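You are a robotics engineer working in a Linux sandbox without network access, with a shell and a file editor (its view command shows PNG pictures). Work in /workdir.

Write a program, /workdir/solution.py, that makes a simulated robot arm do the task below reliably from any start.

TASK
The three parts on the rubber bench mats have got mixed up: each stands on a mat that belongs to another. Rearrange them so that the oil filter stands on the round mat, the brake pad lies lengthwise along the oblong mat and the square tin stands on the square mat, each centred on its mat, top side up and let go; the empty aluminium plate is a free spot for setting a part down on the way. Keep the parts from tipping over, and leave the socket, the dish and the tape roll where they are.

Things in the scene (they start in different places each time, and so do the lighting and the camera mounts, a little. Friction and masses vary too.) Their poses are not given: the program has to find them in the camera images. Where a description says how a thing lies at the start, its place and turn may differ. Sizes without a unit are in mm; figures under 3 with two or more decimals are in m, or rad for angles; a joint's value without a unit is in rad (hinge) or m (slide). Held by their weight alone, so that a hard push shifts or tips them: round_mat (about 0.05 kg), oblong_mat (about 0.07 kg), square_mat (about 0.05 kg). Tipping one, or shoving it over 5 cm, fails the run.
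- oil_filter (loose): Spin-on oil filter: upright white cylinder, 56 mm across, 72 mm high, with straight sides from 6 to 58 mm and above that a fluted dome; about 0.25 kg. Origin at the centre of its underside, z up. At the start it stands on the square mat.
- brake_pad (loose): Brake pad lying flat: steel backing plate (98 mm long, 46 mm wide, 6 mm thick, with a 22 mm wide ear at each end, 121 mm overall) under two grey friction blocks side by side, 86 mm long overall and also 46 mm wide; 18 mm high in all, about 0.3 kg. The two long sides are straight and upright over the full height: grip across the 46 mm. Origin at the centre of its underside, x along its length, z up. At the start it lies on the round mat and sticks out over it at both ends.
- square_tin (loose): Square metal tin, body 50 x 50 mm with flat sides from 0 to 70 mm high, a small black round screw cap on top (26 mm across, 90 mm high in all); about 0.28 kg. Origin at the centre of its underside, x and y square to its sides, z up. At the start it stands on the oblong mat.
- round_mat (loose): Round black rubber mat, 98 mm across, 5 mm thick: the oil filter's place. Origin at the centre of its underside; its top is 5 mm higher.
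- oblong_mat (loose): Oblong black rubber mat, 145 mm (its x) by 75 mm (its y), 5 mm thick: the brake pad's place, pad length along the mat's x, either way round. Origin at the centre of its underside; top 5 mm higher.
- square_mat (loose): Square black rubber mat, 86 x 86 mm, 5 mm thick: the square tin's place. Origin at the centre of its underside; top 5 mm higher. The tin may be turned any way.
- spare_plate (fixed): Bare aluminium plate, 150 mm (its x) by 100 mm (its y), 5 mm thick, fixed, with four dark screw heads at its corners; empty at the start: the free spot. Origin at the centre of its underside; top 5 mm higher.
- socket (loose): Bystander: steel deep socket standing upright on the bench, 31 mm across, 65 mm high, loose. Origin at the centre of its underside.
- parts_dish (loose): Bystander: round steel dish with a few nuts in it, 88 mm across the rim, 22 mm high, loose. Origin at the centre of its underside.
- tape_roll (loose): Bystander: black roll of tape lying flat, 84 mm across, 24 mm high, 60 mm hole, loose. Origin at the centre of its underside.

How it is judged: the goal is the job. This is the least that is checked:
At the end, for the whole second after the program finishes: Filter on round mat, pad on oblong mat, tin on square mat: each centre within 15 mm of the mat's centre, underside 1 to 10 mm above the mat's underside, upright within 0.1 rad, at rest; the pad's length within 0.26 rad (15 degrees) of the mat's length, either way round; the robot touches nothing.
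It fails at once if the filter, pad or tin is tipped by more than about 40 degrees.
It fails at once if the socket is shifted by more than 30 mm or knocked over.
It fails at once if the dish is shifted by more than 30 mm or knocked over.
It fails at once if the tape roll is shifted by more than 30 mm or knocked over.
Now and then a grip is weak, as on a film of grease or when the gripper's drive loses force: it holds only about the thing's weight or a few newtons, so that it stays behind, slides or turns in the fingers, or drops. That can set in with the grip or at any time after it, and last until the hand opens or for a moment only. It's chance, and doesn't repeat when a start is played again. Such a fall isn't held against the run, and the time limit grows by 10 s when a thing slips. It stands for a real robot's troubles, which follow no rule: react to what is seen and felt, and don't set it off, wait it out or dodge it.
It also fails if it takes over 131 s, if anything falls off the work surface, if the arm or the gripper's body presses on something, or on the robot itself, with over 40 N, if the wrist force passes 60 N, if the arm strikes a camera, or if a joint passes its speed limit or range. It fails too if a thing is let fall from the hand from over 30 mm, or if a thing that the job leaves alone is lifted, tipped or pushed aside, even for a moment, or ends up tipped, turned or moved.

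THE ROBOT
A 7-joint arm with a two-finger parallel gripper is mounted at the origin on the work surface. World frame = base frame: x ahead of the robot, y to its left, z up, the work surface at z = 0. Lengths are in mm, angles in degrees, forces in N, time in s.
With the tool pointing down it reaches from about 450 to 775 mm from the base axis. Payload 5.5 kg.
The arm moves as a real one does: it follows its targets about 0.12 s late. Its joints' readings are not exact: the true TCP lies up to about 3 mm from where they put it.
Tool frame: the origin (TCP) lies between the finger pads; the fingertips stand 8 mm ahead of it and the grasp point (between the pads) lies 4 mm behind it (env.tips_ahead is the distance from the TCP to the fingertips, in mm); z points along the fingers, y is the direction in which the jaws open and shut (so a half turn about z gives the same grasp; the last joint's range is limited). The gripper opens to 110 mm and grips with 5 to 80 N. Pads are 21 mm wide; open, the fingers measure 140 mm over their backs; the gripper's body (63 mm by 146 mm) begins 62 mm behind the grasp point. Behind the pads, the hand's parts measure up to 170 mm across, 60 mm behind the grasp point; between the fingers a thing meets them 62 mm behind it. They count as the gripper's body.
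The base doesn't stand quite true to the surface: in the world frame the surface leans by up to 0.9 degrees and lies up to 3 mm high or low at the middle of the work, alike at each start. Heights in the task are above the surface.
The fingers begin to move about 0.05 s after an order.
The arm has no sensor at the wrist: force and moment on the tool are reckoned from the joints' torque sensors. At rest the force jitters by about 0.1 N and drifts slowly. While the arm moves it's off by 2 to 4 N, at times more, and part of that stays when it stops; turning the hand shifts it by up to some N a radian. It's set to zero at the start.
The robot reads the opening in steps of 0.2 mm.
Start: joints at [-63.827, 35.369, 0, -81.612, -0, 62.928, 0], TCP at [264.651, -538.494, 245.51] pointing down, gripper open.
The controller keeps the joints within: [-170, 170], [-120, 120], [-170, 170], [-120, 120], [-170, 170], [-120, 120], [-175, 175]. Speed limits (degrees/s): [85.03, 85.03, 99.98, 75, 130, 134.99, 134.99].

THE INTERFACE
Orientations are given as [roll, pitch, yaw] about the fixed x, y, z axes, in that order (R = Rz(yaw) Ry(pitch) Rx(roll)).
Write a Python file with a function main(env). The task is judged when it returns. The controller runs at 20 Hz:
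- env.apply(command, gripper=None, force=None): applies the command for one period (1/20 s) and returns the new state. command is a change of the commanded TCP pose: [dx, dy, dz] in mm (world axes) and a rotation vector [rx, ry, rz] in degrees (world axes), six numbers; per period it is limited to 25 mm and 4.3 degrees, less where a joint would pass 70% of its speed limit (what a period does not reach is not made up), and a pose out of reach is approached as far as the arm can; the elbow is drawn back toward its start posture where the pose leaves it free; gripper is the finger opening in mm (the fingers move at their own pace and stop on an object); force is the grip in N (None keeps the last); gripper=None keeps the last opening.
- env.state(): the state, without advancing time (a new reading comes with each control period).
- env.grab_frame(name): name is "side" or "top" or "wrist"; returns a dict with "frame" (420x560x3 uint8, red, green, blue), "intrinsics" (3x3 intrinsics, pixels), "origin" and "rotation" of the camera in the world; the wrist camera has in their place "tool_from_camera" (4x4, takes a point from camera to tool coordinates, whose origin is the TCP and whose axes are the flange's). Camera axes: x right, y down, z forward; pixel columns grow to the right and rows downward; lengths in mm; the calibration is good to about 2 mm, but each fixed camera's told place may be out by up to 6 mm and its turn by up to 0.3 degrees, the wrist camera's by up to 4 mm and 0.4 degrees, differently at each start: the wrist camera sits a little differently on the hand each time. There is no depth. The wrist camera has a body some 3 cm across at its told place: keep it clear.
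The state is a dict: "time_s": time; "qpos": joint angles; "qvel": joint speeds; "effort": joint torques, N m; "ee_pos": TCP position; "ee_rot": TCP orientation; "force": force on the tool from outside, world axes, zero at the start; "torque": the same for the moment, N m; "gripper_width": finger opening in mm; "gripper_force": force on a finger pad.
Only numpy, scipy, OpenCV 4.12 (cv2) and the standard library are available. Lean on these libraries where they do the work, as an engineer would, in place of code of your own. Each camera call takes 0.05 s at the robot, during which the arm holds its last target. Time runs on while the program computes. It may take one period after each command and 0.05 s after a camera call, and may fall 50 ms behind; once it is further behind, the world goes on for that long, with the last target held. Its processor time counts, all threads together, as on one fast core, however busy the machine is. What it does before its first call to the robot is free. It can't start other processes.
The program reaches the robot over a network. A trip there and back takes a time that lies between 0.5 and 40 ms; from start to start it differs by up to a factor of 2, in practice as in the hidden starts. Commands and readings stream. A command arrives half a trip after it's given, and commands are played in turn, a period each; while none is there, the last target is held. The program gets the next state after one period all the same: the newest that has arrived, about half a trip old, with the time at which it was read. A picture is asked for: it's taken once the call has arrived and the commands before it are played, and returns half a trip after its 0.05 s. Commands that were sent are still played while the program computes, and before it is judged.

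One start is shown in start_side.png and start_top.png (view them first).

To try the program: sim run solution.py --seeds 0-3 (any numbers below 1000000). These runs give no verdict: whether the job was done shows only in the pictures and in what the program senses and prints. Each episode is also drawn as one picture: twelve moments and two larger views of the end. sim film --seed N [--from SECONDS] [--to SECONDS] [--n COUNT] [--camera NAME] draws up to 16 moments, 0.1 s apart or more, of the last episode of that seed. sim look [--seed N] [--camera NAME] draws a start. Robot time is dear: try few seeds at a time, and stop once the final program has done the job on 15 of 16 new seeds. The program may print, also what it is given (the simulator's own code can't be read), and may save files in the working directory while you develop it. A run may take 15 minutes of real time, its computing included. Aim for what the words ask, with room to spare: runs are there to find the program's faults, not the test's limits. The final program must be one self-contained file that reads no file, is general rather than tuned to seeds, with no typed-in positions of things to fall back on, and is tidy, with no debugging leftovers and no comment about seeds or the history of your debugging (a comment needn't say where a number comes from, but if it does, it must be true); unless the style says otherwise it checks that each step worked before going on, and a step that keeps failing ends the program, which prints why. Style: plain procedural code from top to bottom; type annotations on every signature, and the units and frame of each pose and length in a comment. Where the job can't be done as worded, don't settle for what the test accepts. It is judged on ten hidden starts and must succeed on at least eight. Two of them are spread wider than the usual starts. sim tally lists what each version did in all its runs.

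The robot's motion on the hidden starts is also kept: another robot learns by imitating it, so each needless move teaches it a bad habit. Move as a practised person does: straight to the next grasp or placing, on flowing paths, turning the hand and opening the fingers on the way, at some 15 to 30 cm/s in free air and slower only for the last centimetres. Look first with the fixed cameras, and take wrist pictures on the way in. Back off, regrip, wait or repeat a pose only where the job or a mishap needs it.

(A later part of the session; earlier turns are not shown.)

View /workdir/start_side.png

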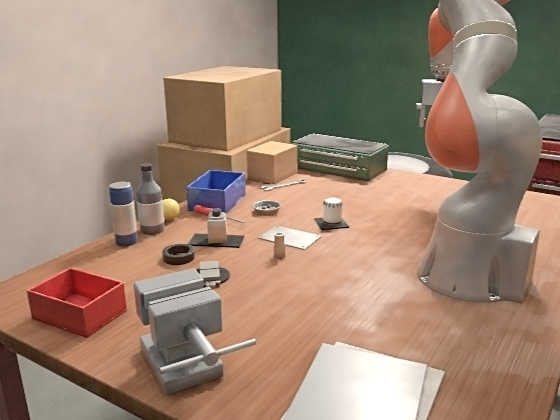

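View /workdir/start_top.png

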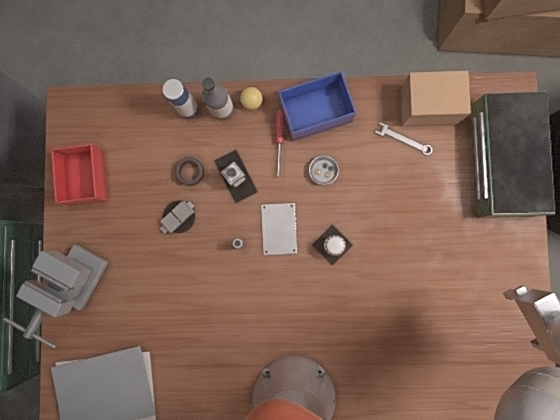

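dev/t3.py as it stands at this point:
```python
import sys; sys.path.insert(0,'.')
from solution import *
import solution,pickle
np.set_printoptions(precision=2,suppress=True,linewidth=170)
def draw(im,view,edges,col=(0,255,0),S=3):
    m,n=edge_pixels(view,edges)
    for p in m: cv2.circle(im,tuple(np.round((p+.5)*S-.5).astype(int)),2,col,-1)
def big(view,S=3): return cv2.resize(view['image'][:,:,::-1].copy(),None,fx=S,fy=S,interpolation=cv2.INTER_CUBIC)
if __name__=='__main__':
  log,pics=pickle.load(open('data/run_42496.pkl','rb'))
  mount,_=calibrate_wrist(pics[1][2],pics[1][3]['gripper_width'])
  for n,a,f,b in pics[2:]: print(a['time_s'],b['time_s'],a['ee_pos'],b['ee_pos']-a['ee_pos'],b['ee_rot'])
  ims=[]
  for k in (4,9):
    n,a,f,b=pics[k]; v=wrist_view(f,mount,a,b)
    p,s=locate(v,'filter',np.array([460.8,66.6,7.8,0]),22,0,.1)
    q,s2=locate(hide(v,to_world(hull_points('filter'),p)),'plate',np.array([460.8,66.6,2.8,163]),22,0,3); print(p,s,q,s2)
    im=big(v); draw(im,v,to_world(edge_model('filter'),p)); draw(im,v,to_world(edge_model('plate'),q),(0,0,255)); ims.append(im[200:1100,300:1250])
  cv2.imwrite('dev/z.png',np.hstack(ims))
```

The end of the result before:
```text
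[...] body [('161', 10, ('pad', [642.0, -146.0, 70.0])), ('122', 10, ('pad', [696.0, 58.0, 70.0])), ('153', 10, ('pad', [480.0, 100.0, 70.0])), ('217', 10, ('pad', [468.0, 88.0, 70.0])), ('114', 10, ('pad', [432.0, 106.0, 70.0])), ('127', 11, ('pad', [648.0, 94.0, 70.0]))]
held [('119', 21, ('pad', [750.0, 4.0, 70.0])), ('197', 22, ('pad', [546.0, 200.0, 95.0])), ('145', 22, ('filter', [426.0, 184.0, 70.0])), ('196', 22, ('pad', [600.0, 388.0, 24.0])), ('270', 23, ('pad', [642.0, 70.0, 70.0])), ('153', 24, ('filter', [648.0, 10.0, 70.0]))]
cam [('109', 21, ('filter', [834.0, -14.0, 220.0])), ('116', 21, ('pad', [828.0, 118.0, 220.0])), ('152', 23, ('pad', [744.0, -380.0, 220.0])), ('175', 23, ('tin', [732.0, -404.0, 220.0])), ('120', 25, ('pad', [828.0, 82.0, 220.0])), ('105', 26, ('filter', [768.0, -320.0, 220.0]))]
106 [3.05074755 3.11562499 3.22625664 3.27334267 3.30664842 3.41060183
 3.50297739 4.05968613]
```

```bash
cd /workdir; cat > dev/inject.py <<'E'

_apply=Rec.apply
INJ={'n':0,'open':0,'done':set(),'w':0}
def apply(s,c,gripper=None,force=None):
    w=s.e.state()['gripper_width']
    INJ['n']=INJ['n']+1 if gripper==0 else 0
    key=round(w/2)
    if INJ['n']==24 and w>40 and key not in INJ['done']:
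        INJ['done'].add(key); INJ['open']=4; INJ['w']=w; print('INJECT drop',round(w),s.e.state()['time_s'],s.e.state()['ee_pos'].round())
    if INJ['open']>0:
        INJ['open']-=1; gripper=INJ['w']+4
    return _apply(s,c,gripper,force)
Rec.apply=apply
E
cat solution.py dev/rec.py dev/inject.py > dev/run_drop.py; sim run dev/run_drop.py --seeds 5-6
```

```text
seed 5: ran (18.17 s, 0.89 s of it while the program computed)
  peaks (forces smoothed over 0.04 s; joint_speed as a share of its limit): {'wrist_N': 24.63, 'joint_speed': 0.57}
  printed:
      part pad [ 620.1 -260.9    5.8   43.5] 1.0 [ 4.5 -2.8  0.8 -0.3]
      mat round_mat [ 6.185e+02 -2.568e+02  6.000e-01  4.500e+01] 1.0 [ 4.2 -2.3  0.7 -0. ]
    INJECT drop 46 4.2917 [ 554. -191.   71.]
      slip 4.94 [ 474.4 -107.9   52.1   17.7] 0.484
    the pad has slipped out of the fingers
      search pad [504.7 -77.2   5.  102.4] 0.37
      search pad [ 527.4 -163.4    5.    26.9] 0.9
    moving the pad to the plate: it is 113.2 mm from the centre of the plate
      part pad [ 526.8 -163.3    1.5   26.7] 0.95 [-0.6  0.1  1.5 -0.2]
      plate [451.9 -83.3   2.2  12.7] 1.0 [ 2.8 -1.7  2.2 -0.5]
      set down touch 0.0
      part pad [451.6 -82.7   5.1  13. ] 0.94 [-0.3  0.6 -2.2 -0.1]
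    the pad stands 0.7 mm from the centre of the plate
      part filter [525.  388.6   5.1  65.6] 0.54 [-0.4  0.5  0.1  0. ]
      mat square_mat [527.  392.4   2.3  64.8] 0.95 [ 1.4  0.6  2.3 -1. ]
    INJECT drop 56 15.1667 [539. 300. 136.]
      slip 15.82 [555.2 185.4 131.1  65.6] 0.484
    the filter has slipped out of the fingers
      search filter [517.7 183.2  -0.   65.6] 0.25
      search filter [533.5 314.1   0.   65.6] 0.44
    stopped: the filter is not to be seen standing upright
    /workdir/data/run_41746.pkl
seed 6: ran (10.4 s, 0.38 s of it while the program computed)
  peaks (forces smoothed over 0.04 s; joint_speed as a share of its limit): {'wrist_N': 30.7, 'joint_speed': 0.34}
  printed:
      part filter [ 567.  -194.2    5.1   32.1] 0.94 [ 2.4  1.9  0.1 -0. ]
      mat square_mat [ 564.7 -195.2    0.7   31.8] 1.0 [ 3.8  1.1  0.7 -0.4]
      slip 4.24 [ 565.5 -188.6   57.4   32.4] 0.484
    the filter has slipped out of the fingers
      search filter [ 566.8 -194.5    5.8   32.4] 0.88
    moving the filter to the plate: it is 481.2 mm from the centre of the plate
      part filter [ 566.9 -194.6    5.8   32.4] 0.92 [ 0.1 -0.   0.   0. ]
      mat square_mat [ 5.645e+02 -1.951e+02  2.000e-01  3.190e+01] 1.0 [-0.2  0.2 -0.5  0.1]
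    INJECT drop 55 7.0417 [ 546. -122.  107.]
      slip 7.69 [511.7  -8.   87.1  40.5] 0.484
    the filter has slipped out of the fingers
      search filter [478.7 -38.8   0.   40.5] 0.45
      search filter [425.7 -28.2  -0.   40.5] 0.42
    stopped: the filter is not to be seen standing upright
    /workdir/data/run_44464.pkl
seed 5 drawn, picture: /workdir/pics/film_19_5.png
seed 6 drawn, picture: /workdir/pics/film_19_6.png
2 run
```

View /workdir/pics/film_19_5.png

View /workdir/pics/film_19_6.png

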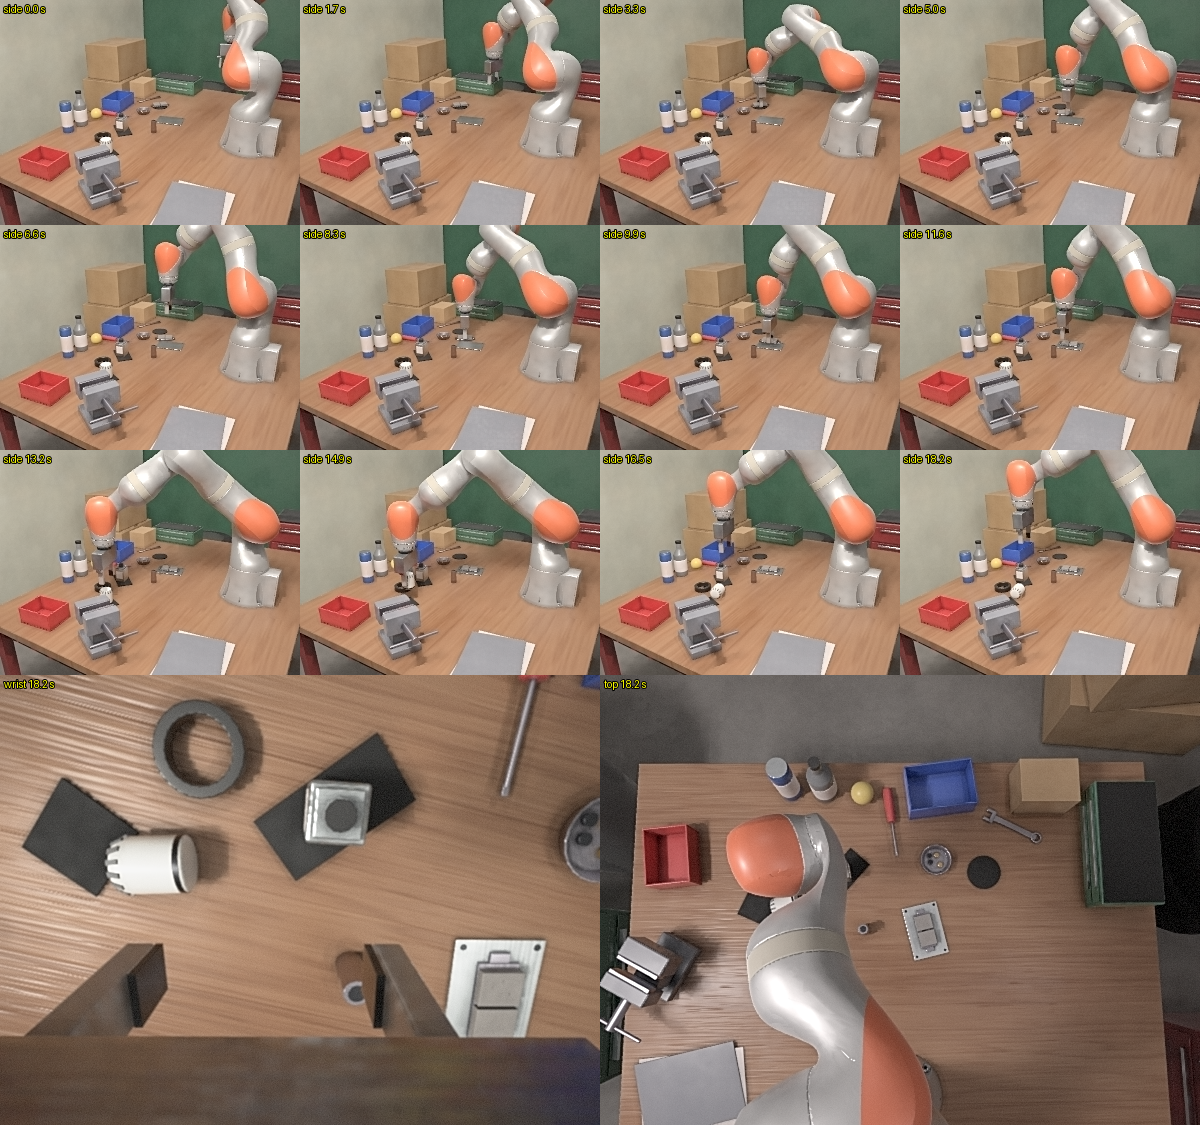

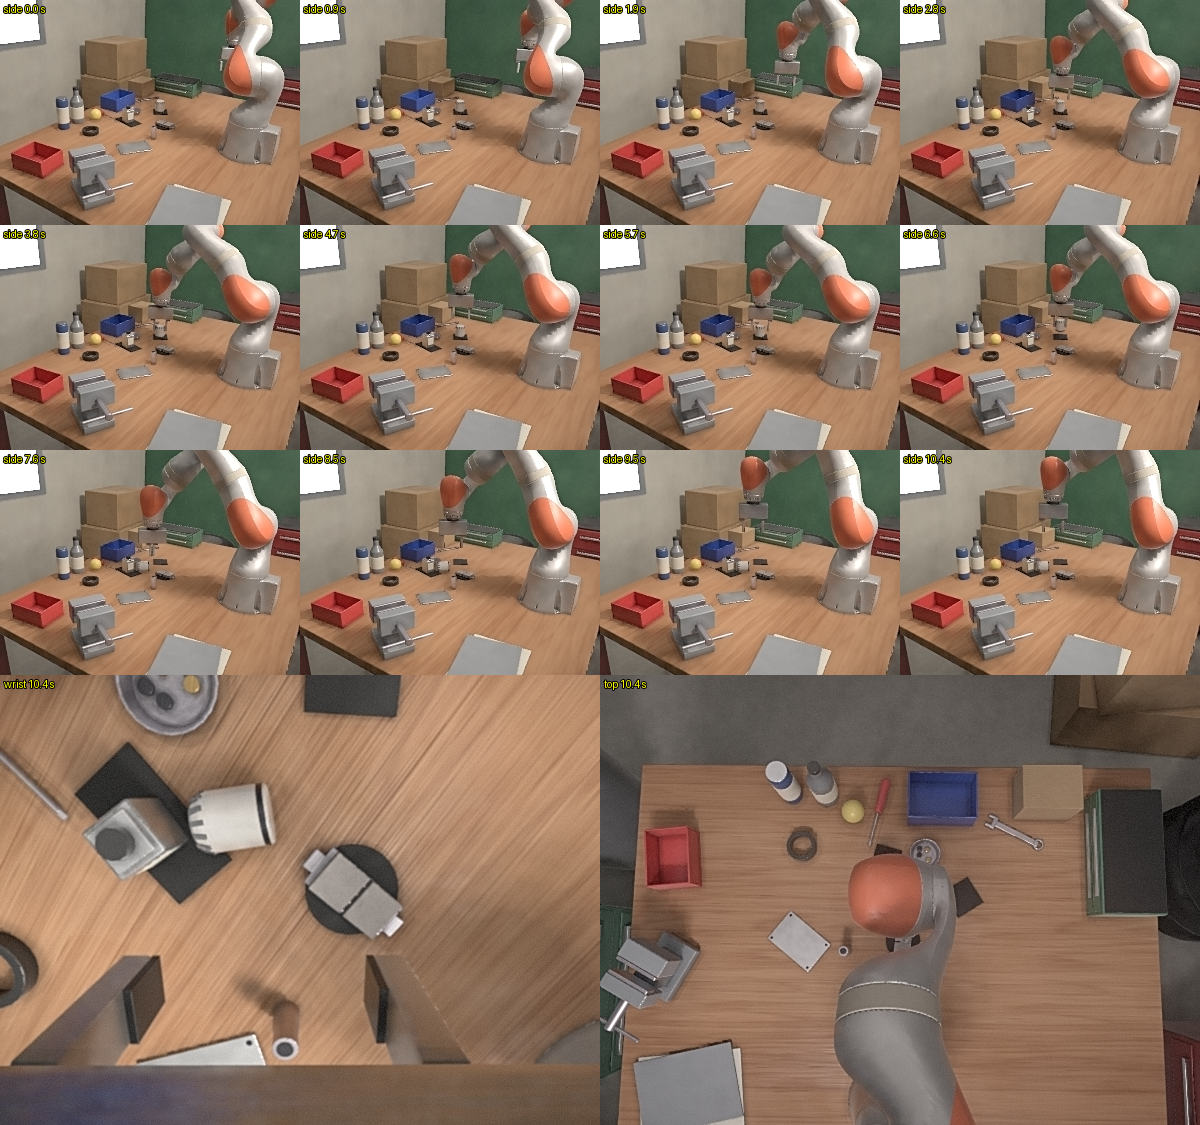

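```bash
cd /workdir; python3 - <<'E'
import sys; sys.path.insert(0,'dev')
from t3 import *
for v,n,g,a,o in pickle.load(open('data/calls_41746.pkl','rb')):
    if n=='filter' and v['origin'][2]<800 and a[0]==22:
        im=big(v); draw(im,v,to_world(edge_model(n),o[0])); cv2.imwrite('dev/z.png',im[300:1100,400:1300])
log,pics=pickle.load(open('data/run_41746.pkl','rb'))
for n,a,f,b in pics[2:]: print(a['time_s'],b['ee_pos']-a['ee_pos'],b['ee_rot'][2]-a['ee_rot'][2])
E
cat solution.py
```

View /workdir/dev/z.png

```text
2.4917 [ 4.88  3.95 -4.59] 1.4979047344552612
5.3417 [ 0.89 -0.89  2.44] -0.00655452449265681
6.5167 [-0.04  0.01  2.51] -0.00039365975752048143
7.85 [ 2.47 -2.69 -9.33] 0.46578572589032774
9.6083 [-4.1   4.24 -1.45] -0.705131834564952
11.1583 [ 0.11 -0.03  6.48] -0.00018921763259527324
13.1583 [ 0.99  7.38 -1.72] 0.005812943866004616
15.9667 [-0.13  1.4  -0.  ] 0.005609628006254752
16.8167 [-0.03 -0.02  2.39] -0.000795879109375619
"""Put the oil filter, the brake pad and the square tin each on its own mat.

The overhead camera maps the bench once. One part is parked on the spare plate,
the other two go to their mats, and the parked one follows. Wrist pictures on the
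way in correct each grasp and placing; one on the way out checks the result.

Lengths are in mm, angles in degrees, forces in N, time in s. A "pose" is the
array [x, y, z, yaw] in the world frame: for a thing, the centre of its underside
and the heading of its x axis; for the hand, the TCP (pointing down) and the
heading of the tool's x axis.
"""
from typing import Any

import cv2
import numpy as np
from scipy.ndimage import gaussian_filter1d
from scipy.optimize import least_squares
from scipy.spatial import ConvexHull
from scipy.spatial.transform import Rotation

Array = np.ndarray
View = dict[str, Any]     # a picture and its camera, see make_view
Scene = dict[str, Array]  # a thing's name -> its pose
Arm = dict[str, Any]      # what the program knows about the arm, see main

# ---------------------------------------------------------------- the things
START_MAT = {"filter": "square_mat", "pad": "round_mat", "tin": "oblong_mat"}
GOAL_MAT = {"filter": "round_mat", "pad": "oblong_mat", "tin": "square_mat"}
SPOTS = ("plate", *START_MAT.values())
SIZE = {  # mm along the thing's own x, y, z
    "filter": (56, 56, 72), "pad": (121, 46, 18), "tin": (50, 50, 90),
    "round_mat": (98, 98, 5), "oblong_mat": (145, 75, 5), "square_mat": (86, 86, 5),
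    "plate": (150, 100, 5), "dish": (88, 88, 22), "tape": (84, 84, 24)}
SYMMETRY = {  # degrees of yaw after which a thing looks the same; 0: it is round
    "filter": 0, "pad": 180, "tin": 90, "round_mat": 0, "oblong_mat": 180,
    "square_mat": 90, "plate": 180, "dish": 0, "tape": 0}
LOW_BYSTANDERS = {"dish", "tape"}
MAT_TOP = 5.0         # mm, top of a mat or the plate above its underside
CLUTTER_HEIGHT = 70.0  # mm, taken for the socket and any unnamed thing within reach
TALL_HEIGHT = 220.0   # mm, taken for unnamed things beyond TALL_RADIUS
TALL_RADIUS = 830.0   # mm from the base axis

# ---------------------------------------------------------------- the hand (tool frame, mm)
TIP_AHEAD = 8.0        # fingertips ahead of the TCP
FINGER_HALF = 10.5     # half the width of a finger, along x
FINGER_THICK = 15.0    # along y
BODY_BEHIND = 64.0     # the hand's wide parts begin this far behind the TCP
BODY_HALF = (32.0, 85.0)  # their half sizes along x and y
CAMERA_HALF = 15.0     # half size of the wrist camera's body

# ---------------------------------------------------------------- gripping
GRIP_HEIGHT = {"filter": 36.0, "pad": 13.0, "tin": 44.0}  # mm, TCP above the part's underside
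GRIP_FORCE = 14.0     # N; a part pressed on its spot slides in the fingers at a safe force
APPROACH_ROOM = 26.0  # mm of opening beyond a part's width on the way in
RELEASE_ROOM = 18.0   # mm of opening beyond a part's width when letting go
TOUCH_FORCE = 8.0     # N, rise of the upward force that means contact
MAT_TOLERANCE = (7.0, 7.0)  # mm from a mat's centre, degrees from its length
PLATE_TOLERANCE = 20.0      # mm from the plate's centre
MIN_SUPPORT = 0.45    # share of a thing's edges that must be seen for it to count as found
SURE_SUPPORT = 0.58   # the same for a thing that is sought far and wide
ATTEMPTS = 4          # per move

# ---------------------------------------------------------------- moving
PERIOD = 0.05         # s, of a command and of a camera call
SHOT_AGE = 0.058      # s by which a picture is older than the state that follows it
SPEED = 280.0         # mm/s in free air
CLIMB_SPEED = 170.0   # mm/s up or down
SLOW = 25.0           # mm/s, from which the hand starts and stops
CREEP = 10.0          # mm/s at a touch
ACCELERATION = 800.0  # mm/s^2
TURN_SPEED = 75.0     # degrees/s of the hand's yaw
JOINT_SPEEDS = 0.58 * np.array([85.0, 85.0, 75.0, 135.0, 135.0])  # degrees/s, joints 1 2 4 6 7
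SHOULDER, UPPER_ARM, FOREARM, WRIST_TO_TCP = 360.0, 420.0, 400.0, 275.5  # mm
INNER_RADIUS = 470.0  # mm from the base axis; paths bow outward to keep it
WRIST_RANGE = 150.0   # degrees of the last joint that are used
ROUNDING = 15.0       # mm, over which the corners of a path are smoothed
OVER_THINGS = 36.0    # mm kept above things on the way
BESIDE_THINGS = 20.0  # mm kept beside them
LOOK_HEIGHT = 45.0    # mm, fingertips above a part, or a part above its spot, on the way in

# ---------------------------------------------------------------- the overhead map
CELL = 3.0  # mm per cell
MAP_X, MAP_Y = np.meshgrid(np.arange(240.0, 920.0, CELL), np.arange(-620.0, 620.0, CELL),
                           indexing="ij")  # world frame, mm


# ================================================================ geometry
def wrap(angle: Any, period: float = 360.0) -> Any:
    """An angle in degrees, folded to within half a period of zero."""
    return (angle + period / 2) % period - period / 2


def turn(yaw: float) -> Array:
    """Rotation matrix for a yaw in degrees."""
    c, s = np.cos(np.radians(yaw)), np.sin(np.radians(yaw))
    return np.array([[c, -s, 0.0], [s, c, 0.0], [0.0, 0.0, 1.0]])


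def to_world(points: Array, pose: Array) -> Array:
    """Points (..., 3; mm) from the frame of a thing at a pose to the world frame."""
    return points @ turn(pose[3]).T + pose[:3]


def box_corners(xs: tuple, ys: tuple, zs: tuple) -> Array:
    """The corners of a box, in the frame and unit of its bounds."""
    return np.array([[x, y, z] for x in xs for y in ys for z in zs], float)


def outline_distance(name: str, pose: Array, x: Array, y: Array) -> Array:
    """How far (mm) world points x, y lie outside a thing's footprint; negative inside."""
    r = turn(pose[3])
    u = r[0, 0] * (x - pose[0]) + r[1, 0] * (y - pose[1])
    v = r[0, 1] * (x - pose[0]) + r[1, 1] * (y - pose[1])
    if not SYMMETRY[name]:
        return np.hypot(u, v) - SIZE[name][0] / 2
    return np.maximum(abs(u) - SIZE[name][0] / 2, abs(v) - SIZE[name][1] / 2)


def hull_points(name: str) -> Array:
    """Points (own frame, mm) whose convex hull encloses a part."""
    length, width, height = SIZE[name]
    if name == "filter":
        return np.vstack([circle(29.0, 0.0)[:, 0], circle(29.0, height - 2.0)[:, 0]])
    if name == "tin":
        return np.vstack([box_corners((-25, 25), (-25, 25), (0, 72)), circle(13.0, height)[:, 0]])
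    return np.vstack([box_corners((-49, 49), (-width / 2, width / 2), (0, height)),
                      box_corners((-length / 2, length / 2), (-11, 11), (0, 6))])


# ================================================================ edge models
# An edge model is an array (n, 2, 3) of short segments, in mm in the thing's own frame.
# Seen from the camera, the side to the left of a segment is the brighter one.
def line(start: tuple, end: tuple, step: float = 4.0) -> Array:
    """Segments about a step (mm) long from start to end, leaving the corners out."""
    a, b = np.array(start, float), np.array(end, float)
    length = np.linalg.norm(b - a)
    points = a + np.linspace(1 / length, 1 - 1 / length, max(3, int(length / step) + 1))[:, None] * (b - a)
    return np.stack([points[:-1], points[1:]], axis=1)


def rectangle(x0: float, x1: float, half_y: float, z: float, step: float = 4.0) -> Array:
    """Edge model of a level rectangle (mm), bright inside."""
    corners = [(x0, -half_y, z), (x1, -half_y, z), (x1, half_y, z), (x0, half_y, z)]
    return np.vstack([line(corners[i - 1], corners[i], step) for i in range(4)])


def circle(radius: float, z: float, count: int = 32) -> Array:
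    """Edge model of a level circle (mm), bright inside."""
    a = np.linspace(0, 2 * np.pi, count + 1)
    points = np.column_stack([radius * np.cos(a), radius * np.sin(a), np.full_like(a, z)])
    return np.stack([points[:-1], points[1:]], axis=1)


def edge_model(name: str) -> Array:
    """The edges of a thing that show from above (own frame, mm)."""
    length, width, height = SIZE[name]
    if name == "filter":
        return circle(22.9, 70.0, 48)  # the rim of the bright crown
    if name == "tin":
        shoulder, lid = rectangle(-23.7, 23.7, 23.7, 70.0), rectangle(-19.0, 19.0, 19.0, 75.5, 6.0)
        return np.vstack([shoulder, lid, circle(12.6, height, 32)[:, ::-1]])
    if name == "pad":
        ear = np.vstack([line((49, -11, 6), (60.5, -11, 6)), line((60.5, -11, 6), (60.5, 11, 6)),
                         line((60.5, 11, 6), (49, 11, 6))])
        half = np.vstack([rectangle(1.8, 43.2, width / 2 + 0.2, height, 5.0), ear])
        return np.vstack([half, half * [-1, -1, 1]])
    if name == "round_mat":
        return circle(length / 2, height, 64)[:, ::-1]
    edges = rectangle(-length / 2, length / 2, width / 2, height, 5.0)
    return edges if name == "plate" else edges[:, ::-1]


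def finger_edges(opening: float) -> Array:
    """Edge model of the dark finger pads against the bench (tool frame, mm)."""
    y = opening / 2
    tip_front, tip_rear = (-FINGER_HALF, y, TIP_AHEAD), (FINGER_HALF, y, TIP_AHEAD)
    one = np.vstack([line((FINGER_HALF, y, -14.0), tip_rear, 2.0), line(tip_rear, tip_front, 2.0),
                     line(tip_front, (-FINGER_HALF, y + 12.0, TIP_AHEAD), 1.5)])
    return np.vstack([one[:, ::-1], one * [1, -1, 1]])


# ================================================================ pictures
def make_view(shot: dict, rotation: Array, origin: Array) -> View:
    """A picture with its camera's rotation matrix and origin (mm), both in one frame."""
    return {"image": shot["frame"], "matrix": np.asarray(shot["intrinsics"]) @ rotation.T,
            "origin": np.asarray(origin, float), "focal": shot["intrinsics"][0][0],
            "hidden": np.zeros(shot["frame"].shape[:2], np.uint8)}


def project(view: View, points: Array) -> Array:
    """Pixels of points (..., 3; mm) given in the frame of the view's camera pose."""
    h = (points - view["origin"]) @ view["matrix"].T
    return h[..., :2] / h[..., 2:]


def hide(view: View, points: Array) -> View:
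    """The view with the pixels behind the convex hull of points (mm, view's frame) hidden."""
    hidden = view["hidden"].copy()
    hull = cv2.convexHull(np.round(project(view, points)).astype(np.int32))
    cv2.fillConvexPoly(hidden, hull, 1)
    cv2.polylines(hidden, [hull], True, 1, 1 + int(5 * view["focal"] / np.linalg.norm(points[0] - view["origin"])))
    return {**view, "hidden": hidden}


def sample(image: Array, pixels: Array, outside: float = 0.0) -> Array:
    """An image's values at pixels (rows, columns, 2), interpolated."""
    return cv2.remap(image, pixels.astype(np.float32), None, cv2.INTER_LINEAR, borderValue=outside)


def gradients(view: View, channel: int, blur: float) -> Array:
    """Gradient per pixel of one colour's log brightness after a blur (pixels); zero where hidden."""
    level = cv2.GaussianBlur(np.log(view["image"][..., channel] + np.float32(60)), (0, 0), blur)
    seen = (view["hidden"] == 0).astype(np.float32)
    return cv2.merge([cv2.Sobel(level, cv2.CV_32F, dx, 1 - dx, scale=1 / 8) * seen for dx in (1, 0)])


def edge_pixels(view: View, edges: Array) -> tuple[Array, Array]:
    """Middles of edges (mm, view's frame) in pixels, and unit normals toward their bright side."""
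    ends = project(view, edges)
    along = ends[:, 1] - ends[:, 0]
    return ends.mean(axis=1), along[:, ::-1] * [1, -1] / np.linalg.norm(along, axis=1, keepdims=True)


def agreement(gradient: Array, normal: Array) -> Array:
    """The gradient's strength along an edge's normal; the opposite contrast counts less."""
    along = gradient[..., 0] * normal[..., 0] + gradient[..., 1] * normal[..., 1]
    return np.maximum(along, -0.5 * along)


def search_edges(view: View, edges: Array, channel: int, guess: Array, reach: float,
                 yaws: Array) -> Array:
    """The pose, out of a grid within reach (mm) of a guess, at which the edges fit best."""
    per_mm = view["focal"] / np.linalg.norm(guess[:3] - view["origin"])  # pixels
    step = max(2.0, reach / 35)  # mm
    blur = max(0.7, 0.55 * step * per_mm)
    gradient = gradients(view, channel, blur)
    gradient /= (cv2.magnitude(*cv2.split(gradient)) + 0.045 / blur)[..., None]
    axis = np.arange(-reach, reach + step / 2, step)
    shifts = np.array([[x, y, 0.0] for x in axis for y in axis if x * x + y * y <= reach * reach])
    shifted = (shifts @ view["matrix"].T).astype(np.float32)[:, None]
    scores = []
    for yaw in yaws:
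        placed = to_world(edges, np.r_[guess[:3], yaw])
        h = shifted + ((placed.mean(axis=1) - view["origin"]) @ view["matrix"].T).astype(np.float32)
        found = sample(gradient, h[..., :2] / h[..., 2:])
        scores.append((agreement(found, edge_pixels(view, placed)[1].astype(np.float32)) ** 2).mean(axis=1))
    best_yaw, best_shift = np.unravel_index(np.argmax(scores), np.shape(scores))
    return np.r_[guess[:3] + shifts[best_shift], yaws[best_yaw]]


def misfit(pose: Array, view: View, model: Array, target: Array, normal: Array, span: float,
           prior: Array, spread: Array) -> Array:
    """How far model points miss their target pixels at a pose, then how far that is from the prior.

    A miss of more than span (pixels) hardly counts for more, so that stray edges do no harm.
    """
    miss = ((project(view, to_world(model, pose)) - target) * normal).sum(axis=1)
    return np.r_[2 * np.arctan(2 * miss / span), (pose - prior) / spread]


def fit_edges(view: View, edges: Array, channel: int, start: Array, spread: Array,
              prior: Array) -> tuple[Array, float]:
    """Refine a pose on the picture's edges; return it and the share of the model confirmed.

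    The pose is drawn toward a prior, as firmly as spread (mm, mm, mm, degrees) says.
    """
    gradient = gradients(view, channel, 0.7)
    close = max(1.0, 0.7 * view["focal"] / np.linalg.norm(to_world(edges, start).mean(axis=(0, 1)) - view["origin"]))  # pixels
    pose = start
    for span in (3.5 * close, 2.0 * close):  # pixels searched to either side of each edge
        middle, normal = edge_pixels(view, to_world(edges, pose))
        seen = sample(view["hidden"], middle[None], 1)[0] == 0
        if seen.mean() < 0.25:
            return start, 0.0
        model, middle, normal = edges[seen].mean(axis=1), middle[seen], normal[seen]
        offsets = np.linspace(-span, span, 33)
        strength = agreement(sample(gradient, middle[:, None] + offsets[:, None] * normal[:, None]),
                             normal[:, None])
        strength = gaussian_filter1d(strength, 8.0 / span, axis=1)
< truncated lines 289-600 >
...  """Run along hand poses, a period each, and return "done", "slip" or "touch".

    "slip": the fingers have closed further on the held part. "touch" (only with feel set):
    something pushes the hand up; it then stays at the height it has reached.
    """
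    upward = [env.state()["force"][2]]
    for pose in path:
        state = step(env, arm, pose)
        if arm["held_width"] is not None and state["gripper_width"] < arm["held_width"] - 3.0:
            brake(env, arm)
            return "slip"
        if feel and state["force"][2] > np.median(upward) + TOUCH_FORCE:
            step(env, arm, np.r_[arm["pose"][:2], state["ee_pos"][2] + 0.3, arm["pose"][3]])
            return "touch"
        upward.append(state["force"][2])
    return "done"


def plan(arm: Arm, corners: Any, last_speed: float = 0.0, gentle: bool = False) -> Array:
    """A timed path through corner poses that takes up the hand's present pose and speed."""
    return timed(np.vstack([arm["pose"], corners]), np.linalg.norm(arm["velocity"]), last_speed, gentle)


def until_above(path: Array, height: float) -> Array:
    """A timed path up to where the TCP is nearly over its end, at or below a height (world frame, mm)."""
    over = (np.hypot(*(path[:, :2] - path[-1, :2]).T) < 7.0) & (path[:, 2] <= height)
    return path[:1 + np.argmax(over)]


def settle_fingers(env: Any, arm: Arm, opening: float) -> float:
    """Order an opening (mm), wait until the fingers stand still and return their opening."""
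    arm["opening"] = opening
    widths = [env.state()["gripper_width"]]
    while len(widths) < 4 or (abs(widths[-1] - widths[-2]) > 0.7 and len(widths) < 30):
        widths.append(step(env, arm, arm["pose"])["gripper_width"])
    return widths[-1]


def look(env: Any, arm: Arm) -> View:
    """Take a wrist picture; return it as a world-frame view."""
    before = env.state()
    shot = env.grab_frame("wrist")
    return wrist_view(shot, arm["mount"], before, env.state())


def let_go_and_rise(env: Any, arm: Arm, part: str, underside: float, last_speed: float) -> None:
    """Open the fingers and draw them up clear of a part standing at a height (world frame, mm)."""
    arm["held_width"] = None
    if settle_fingers(env, arm, SIZE[part][1] + RELEASE_ROOM) < SIZE[part][1] + RELEASE_ROOM / 2:
        raise RuntimeError("the fingers do not open")
    clear = max(underside + SIZE[part][2] + TIP_AHEAD + 18.0, arm["pose"][2] + 5.0)
    follow(env, arm, plan(arm, np.r_[arm["pose"][:2], clear, arm["pose"][3]], last_speed))


# ================================================================ the steps of a move
def spot_under(scene: Scene, part: str) -> str | None:
    """The mat or plate on which a part stands, if any."""
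    for spot in SPOTS:
        if outline_distance(spot, scene[spot], *scene[part][:2]) < -10:
            return spot
    return None


def standing_height(scene: Scene, part: str) -> float:
    """The height (world frame, mm) of the mat, plate or bench under a part."""
    spot = spot_under(scene, part)
    if spot is not None:
        return scene[spot][2] + MAT_TOP
    return scene[min(SPOTS, key=lambda name: np.hypot(*(scene[name] - scene[part])[:2]))][2]


def measure(view: View, scene: Scene, part: str, reach: float, yaw_reach: float) -> bool:
    """Update the poses of a part and of the mat under it from a wrist view; False if it is not seen.

    The part is sought within reach (mm) and yaw_reach (degrees) of where it is thought to be.
    """
    spot = spot_under(scene, part)
    # The pad's size in the picture tells its height well; the tall parts take their mat's.
    pose, support = locate(view, part, scene[part], reach, yaw_reach, 4.0 if part == "pad" else 0.1)
    print("  part", part, pose.round(1), round(support, 2), (pose - scene[part]).round(1))  # DEV
    if support < MIN_SUPPORT:
        return False
    if spot is not None and spot != "plate":
        guess = np.r_[scene[spot][:2], pose[2] - MAT_TOP, scene[spot][3]]
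        mat, support = locate(hide(view, to_world(hull_points(part), pose)), spot, guess, 22.0, 5.0,
                              0.1 if part == "pad" else 3.0)
        print("  mat", spot, mat.round(1), round(support, 2), (mat - scene[spot]).round(1))  # DEV
        if support >= MIN_SUPPORT:
            scene[spot] = mat
            ray = pose[:3] + [0, 0, SIZE[part][2]] - view["origin"]
            pose[:3] += ray * (mat[2] + MAT_TOP - pose[2]) / ray[2]
    scene[part] = pose
    return True


def search_for(env: Any, arm: Arm, scene: Scene, part: str) -> None:
    """Rise over where a lost part should be until the wrist camera finds it."""
    arm["held_width"], arm["opening"] = None, SIZE[part][1] + APPROACH_ROOM
    brake(env, arm)
    scene[part][2] = standing_height(scene, part)
    for above, reach in ((LOOK_HEIGHT + 15.0, 50.0), (LOOK_HEIGHT + 130.0, 140.0)):  # mm
        height = max(arm["pose"][2], scene[part][2] + SIZE[part][2] + TIP_AHEAD + above)
        follow(env, arm, plan(arm, [np.r_[arm["pose"][:2], height, arm["pose"][3]],
                                    np.r_[scene[part][:2], height, arm["pose"][3]]]))
        pose, support = locate(look(env, arm), part, scene[part], reach, 90.0, 0.1)
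        print("  search", part, pose.round(1), round(support, 2))  # DEV
        if support >= SURE_SUPPORT:
            scene[part] = pose
            scene[part][2] = standing_height(scene, part)
            return
    raise RuntimeError(f"the {part} is not to be seen standing upright")


def pick(env: Any, arm: Arm, scene: Scene, clutter: Array, part: str) -> str:
    """Go to a part and grip it. Return "" if it is held, else what went wrong."""
    width, height = SIZE[part][1:]
    arm["opening"] = width + APPROACH_ROOM
    goal = hand_pose_for(arm, part, scene[part], SYMMETRY[part], things_in_the_way(scene, clutter, part))
    look_at = scene[part][2] + height + TIP_AHEAD + LOOK_HEIGHT
    leave = arm["pose"][2] + (ROUNDING if arm["velocity"][2] > SLOW else 0.0)
    corners = arc(arm["pose"], goal, leave, look_at + 5.0, (FINGER_HALF, arm["opening"] / 2 + FINGER_THICK),
                  TIP_AHEAD, things_in_the_way(scene, clutter, None))
    follow(env, arm, until_above(plan(arm, corners, gentle=True), look_at))

    if not measure(look(env, arm), scene, part, 22.0, 45.0 if part == "tin" else 10.0):
        search_for(env, arm, scene, part)
        return "it was not where it was expected"
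    yaw = goal[3] + (wrap(scene[part][3] - goal[3], SYMMETRY[part]) if SYMMETRY[part] else 0.0)
    spare = 0.0 if spot_under(scene, part) else 3.0  # mm; on the bench, a mat may lie under a finger
    goal = np.r_[scene[part][:2], scene[part][2] + GRIP_HEIGHT[part] + spare, yaw]
    above = np.r_[goal[:2], scene[part][2] + height + TIP_AHEAD + 12.0, yaw]
    touched = follow(env, arm, plan(arm, [above, goal], gentle=True), feel=True) == "touch"
    if touched and arm["pose"][2] > goal[2] + 5.0:
        let_go_and_rise(env, arm, part, scene[part][2], 0.0)
        return "the fingers met something on the way down"
    if touched:  # the fingertips are on the mat, which lies higher than it looked
        step(env, arm, arm["pose"] + [0, 0, 2.0, 0])

    held = settle_fingers(env, arm, 0.0)
    if abs(held - width) > 3.0:
        let_go_and_rise(env, arm, part, scene[part][2], 0.0)
        return f"the fingers closed to {held:.0f} mm"
    arm["held_width"] = held
    return ""


def measure_plate(view: View, scene: Scene, part: str, held: Array) -> None:
    """Update the plate's pose from a wrist view in which a part is held at the pose held."""
    guess = np.r_[scene["plate"][:2], scene[START_MAT[part]][2], scene["plate"][3]]
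    pose, support = locate(hide(view, to_world(hull_points(part), held)), "plate", guess, 22.0, 0.0, 2.0)
    print("  plate", pose.round(1), round(support, 2), (pose - scene["plate"]).round(1))  # DEV
    if support >= MIN_SUPPORT:
        scene["plate"] = pose


def set_down(env: Any, arm: Arm, part: str, goal: Array, sag: float) -> str:
    """Lower the held part until it is felt to stand; return as follow does.

    As it was gripped, it stands when the hand is at the pose goal; it may have slid down by sag (mm).
    """
    slow_from = goal + [0, 0, sag + 2.0, 0]
    halfway = np.r_[goal[:2], (arm["pose"][2] + slow_from[2]) / 2, goal[3]]
    # The creep ends before the fingertips could meet the mat, or the tin's lid after a slide.
    bottom = slow_from[2] - (14.0 if sag else 2.0 + min(7.0, (GRIP_HEIGHT[part] - TIP_AHEAD) / 2))
    outcome = follow(env, arm, plan(arm, [halfway, slow_from], gentle=True), feel=True)
    # A touch far too early is felt for again before the part is trusted to stand.
    if outcome == "done" or (outcome == "touch" and arm["pose"][2] > slow_from[2] + 4.0):
        heights = np.arange(arm["pose"][2], bottom, -CREEP * PERIOD)[1:]
        outcome = follow(env, arm, np.array([np.r_[goal[:2], z, goal[3]] for z in heights]), feel=True)
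    print("  set down", outcome, round(arm["pose"][2] - goal[2], 1))  # DEV
    return outcome


def transfer(env: Any, arm: Arm, scene: Scene, clutter: Array, part: str, spot: str,
             in_hand: Array, sag: float) -> str:
    """Take the held part over to a spot and set it down; return as follow does.

    in_hand is the part's pose less the hand's as it was gripped; it may have slid down by sag (mm).
    """
    obstacles = things_in_the_way(scene, clutter, part)
    length, width, height = SIZE[part]
    hang = sag - in_hand[2]  # mm, the part's underside below the TCP
    # The fingers travel above the top of a part that has stayed behind or dropped.
    travel = max(hang + OVER_THINGS, height + TIP_AHEAD + 12.0)  # mm, TCP above a mat
    goal = hand_pose_for(arm, part, scene[spot] + [0, 0, MAT_TOP, 0], 180 if part == "pad" else 0, obstacles)
    goal[2] = scene[spot][2] + MAT_TOP - in_hand[2]
    arrive = scene[spot][2] + MAT_TOP + max(travel, hang + LOOK_HEIGHT)
    corners = arc(arm["pose"], goal + [0, 0, sag, 0], scene[part][2] + travel, arrive,
                  (length / 2, width / 2 + FINGER_THICK), hang, obstacles)
    if follow(env, arm, until_above(plan(arm, corners, gentle=True), arrive - 5.0)) == "slip":
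        return "slip"
    if spot == "plate":  # the mats were measured when their parts were picked
        held = measured_pose(env) + in_hand
        measure_plate(look(env, arm), scene, part, held)
        goal[:3] = scene[spot][:3] + [0, 0, MAT_TOP - in_hand[2]]
    outcome = set_down(env, arm, part, goal, sag)
    if outcome == "touch" and spot == "plate" and abs(arm["pose"][2] - goal[2]) < 5.0:
        scene[spot][2] += arm["pose"][2] - goal[2]  # the touch tells the height better than the picture
    if outcome != "slip":
        scene[part] = np.r_[goal[:2] + in_hand[:2], scene[spot][2] + MAT_TOP, goal[3] + in_hand[3]]
    return outcome


def misplacement(scene: Scene, part: str, spot: str) -> str:
    """What is wrong with how a part was last seen on a spot; "" if nothing is."""
    off = np.hypot(*(scene[part] - scene[spot])[:2])  # mm
    askew = abs(wrap(scene[part][3] - scene[spot][3], 180.0)) if spot == "oblong_mat" else 0.0  # degrees
    how = f"{off:.1f} mm from the centre of the {spot}" + (f", {askew:.1f} degrees askew" if askew else "")
    if off > (PLATE_TOLERANCE if spot == "plate" else MAT_TOLERANCE[0]) or askew > MAT_TOLERANCE[1]:
        return f"it is {how}"
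    print(f"the {part} stands {how}")
    return ""


def place(env: Any, arm: Arm, scene: Scene, clutter: Array, part: str, spot: str, onward: float) -> str:
    """Put the part just gripped on a spot, minding slips. Return "" if it is seen there, else why not.

    The hand leaves the part rising at the speed onward (mm/s).
    """
    gripped_at = arm["pose"]
    in_hand = scene[part] - gripped_at
    sag = SIZE[part][2] + TIP_AHEAD + in_hand[2]  # mm it can slide down before it is out of the fingers
    outcome = transfer(env, arm, scene, clutter, part, spot, in_hand, 0.0)
    for _ in range(ATTEMPTS):
        if outcome != "slip":
            let_go_and_rise(env, arm, part, scene[part][2], onward)
            if not measure(look(env, arm), scene, part, 16.0, 15.0):
                search_for(env, arm, scene, part)
            return misplacement(scene, part, spot)
        slipped_at = measured_pose(env) + in_hand
        arm["held_width"] = settle_fingers(env, arm, 0.0)
        print("  slip", round(env.state()["time_s"], 2), slipped_at.round(1), arm["held_width"])  # DEV
        if arm["held_width"] < 10.0:
            print(f"the {part} has slipped out of the fingers")
            scene[part] = slipped_at
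            search_for(env, arm, scene, part)
            return misplacement(scene, part, spot)
        print(f"the {part} has slid down in the fingers")
        if np.hypot(*(arm["pose"] - gripped_at)[:2]) > 40.0:
            outcome = transfer(env, arm, scene, clutter, part, spot, in_hand, sag)
        elif set_down(env, arm, part, gripped_at, sag) != "slip":
            let_go_and_rise(env, arm, part, scene[part][2], 0.0)
            return "it was put back for a better grip"
    raise RuntimeError(f"the {part} keeps sliding in the fingers")


def rearrange(env: Any) -> None:
    """Survey the bench and make the four moves; raise RuntimeError if a step keeps failing."""
    templates = start_templates()
    shot = env.grab_frame("top")
    rotation = Rotation.from_euler("xyz", shot["rotation"], degrees=True).as_matrix()
    scene, clutter = survey(make_view(shot, rotation, shot["origin"]), templates)
    state = env.state()
    mount, support = calibrate_wrist(env.grab_frame("wrist"), state["gripper_width"])
    if support < MIN_SUPPORT:
        raise RuntimeError("the wrist camera does not show the fingers")
    arm = {
        "pose": measured_pose(env),         # the commanded hand pose
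        "velocity": np.zeros(4),            # its rate of change, mm/s and degrees/s
        "opening": state["gripper_width"],  # mm, as ordered
        "held_width": None,                 # mm between the fingers while they hold a part
        "mount": mount}                     # the wrist camera in the tool frame, 4x4, mm

    moves = order_of_moves(scene, arm["pose"])
    for part, spot in moves:
        onward = 0.0 if (part, spot) == moves[-1] else 130.0  # mm/s
        for _ in range(ATTEMPTS):
            trouble = pick(env, arm, scene, clutter, part) or place(env, arm, scene, clutter, part, spot, onward)
            if not trouble:
                break
            print(f"moving the {part} to the {spot}: {trouble}")
        else:
            raise RuntimeError(f"the {part} did not get to the {spot} in {ATTEMPTS} attempts")


def main(env: Any) -> None:
    """Do the job, or say why it could not be done."""
    cv2.setNumThreads(1)
    try:
        rearrange(env)
        print("done: each part stands on its own mat")
    except RuntimeError as reason:
        print(f"stopped: {reason}")
```

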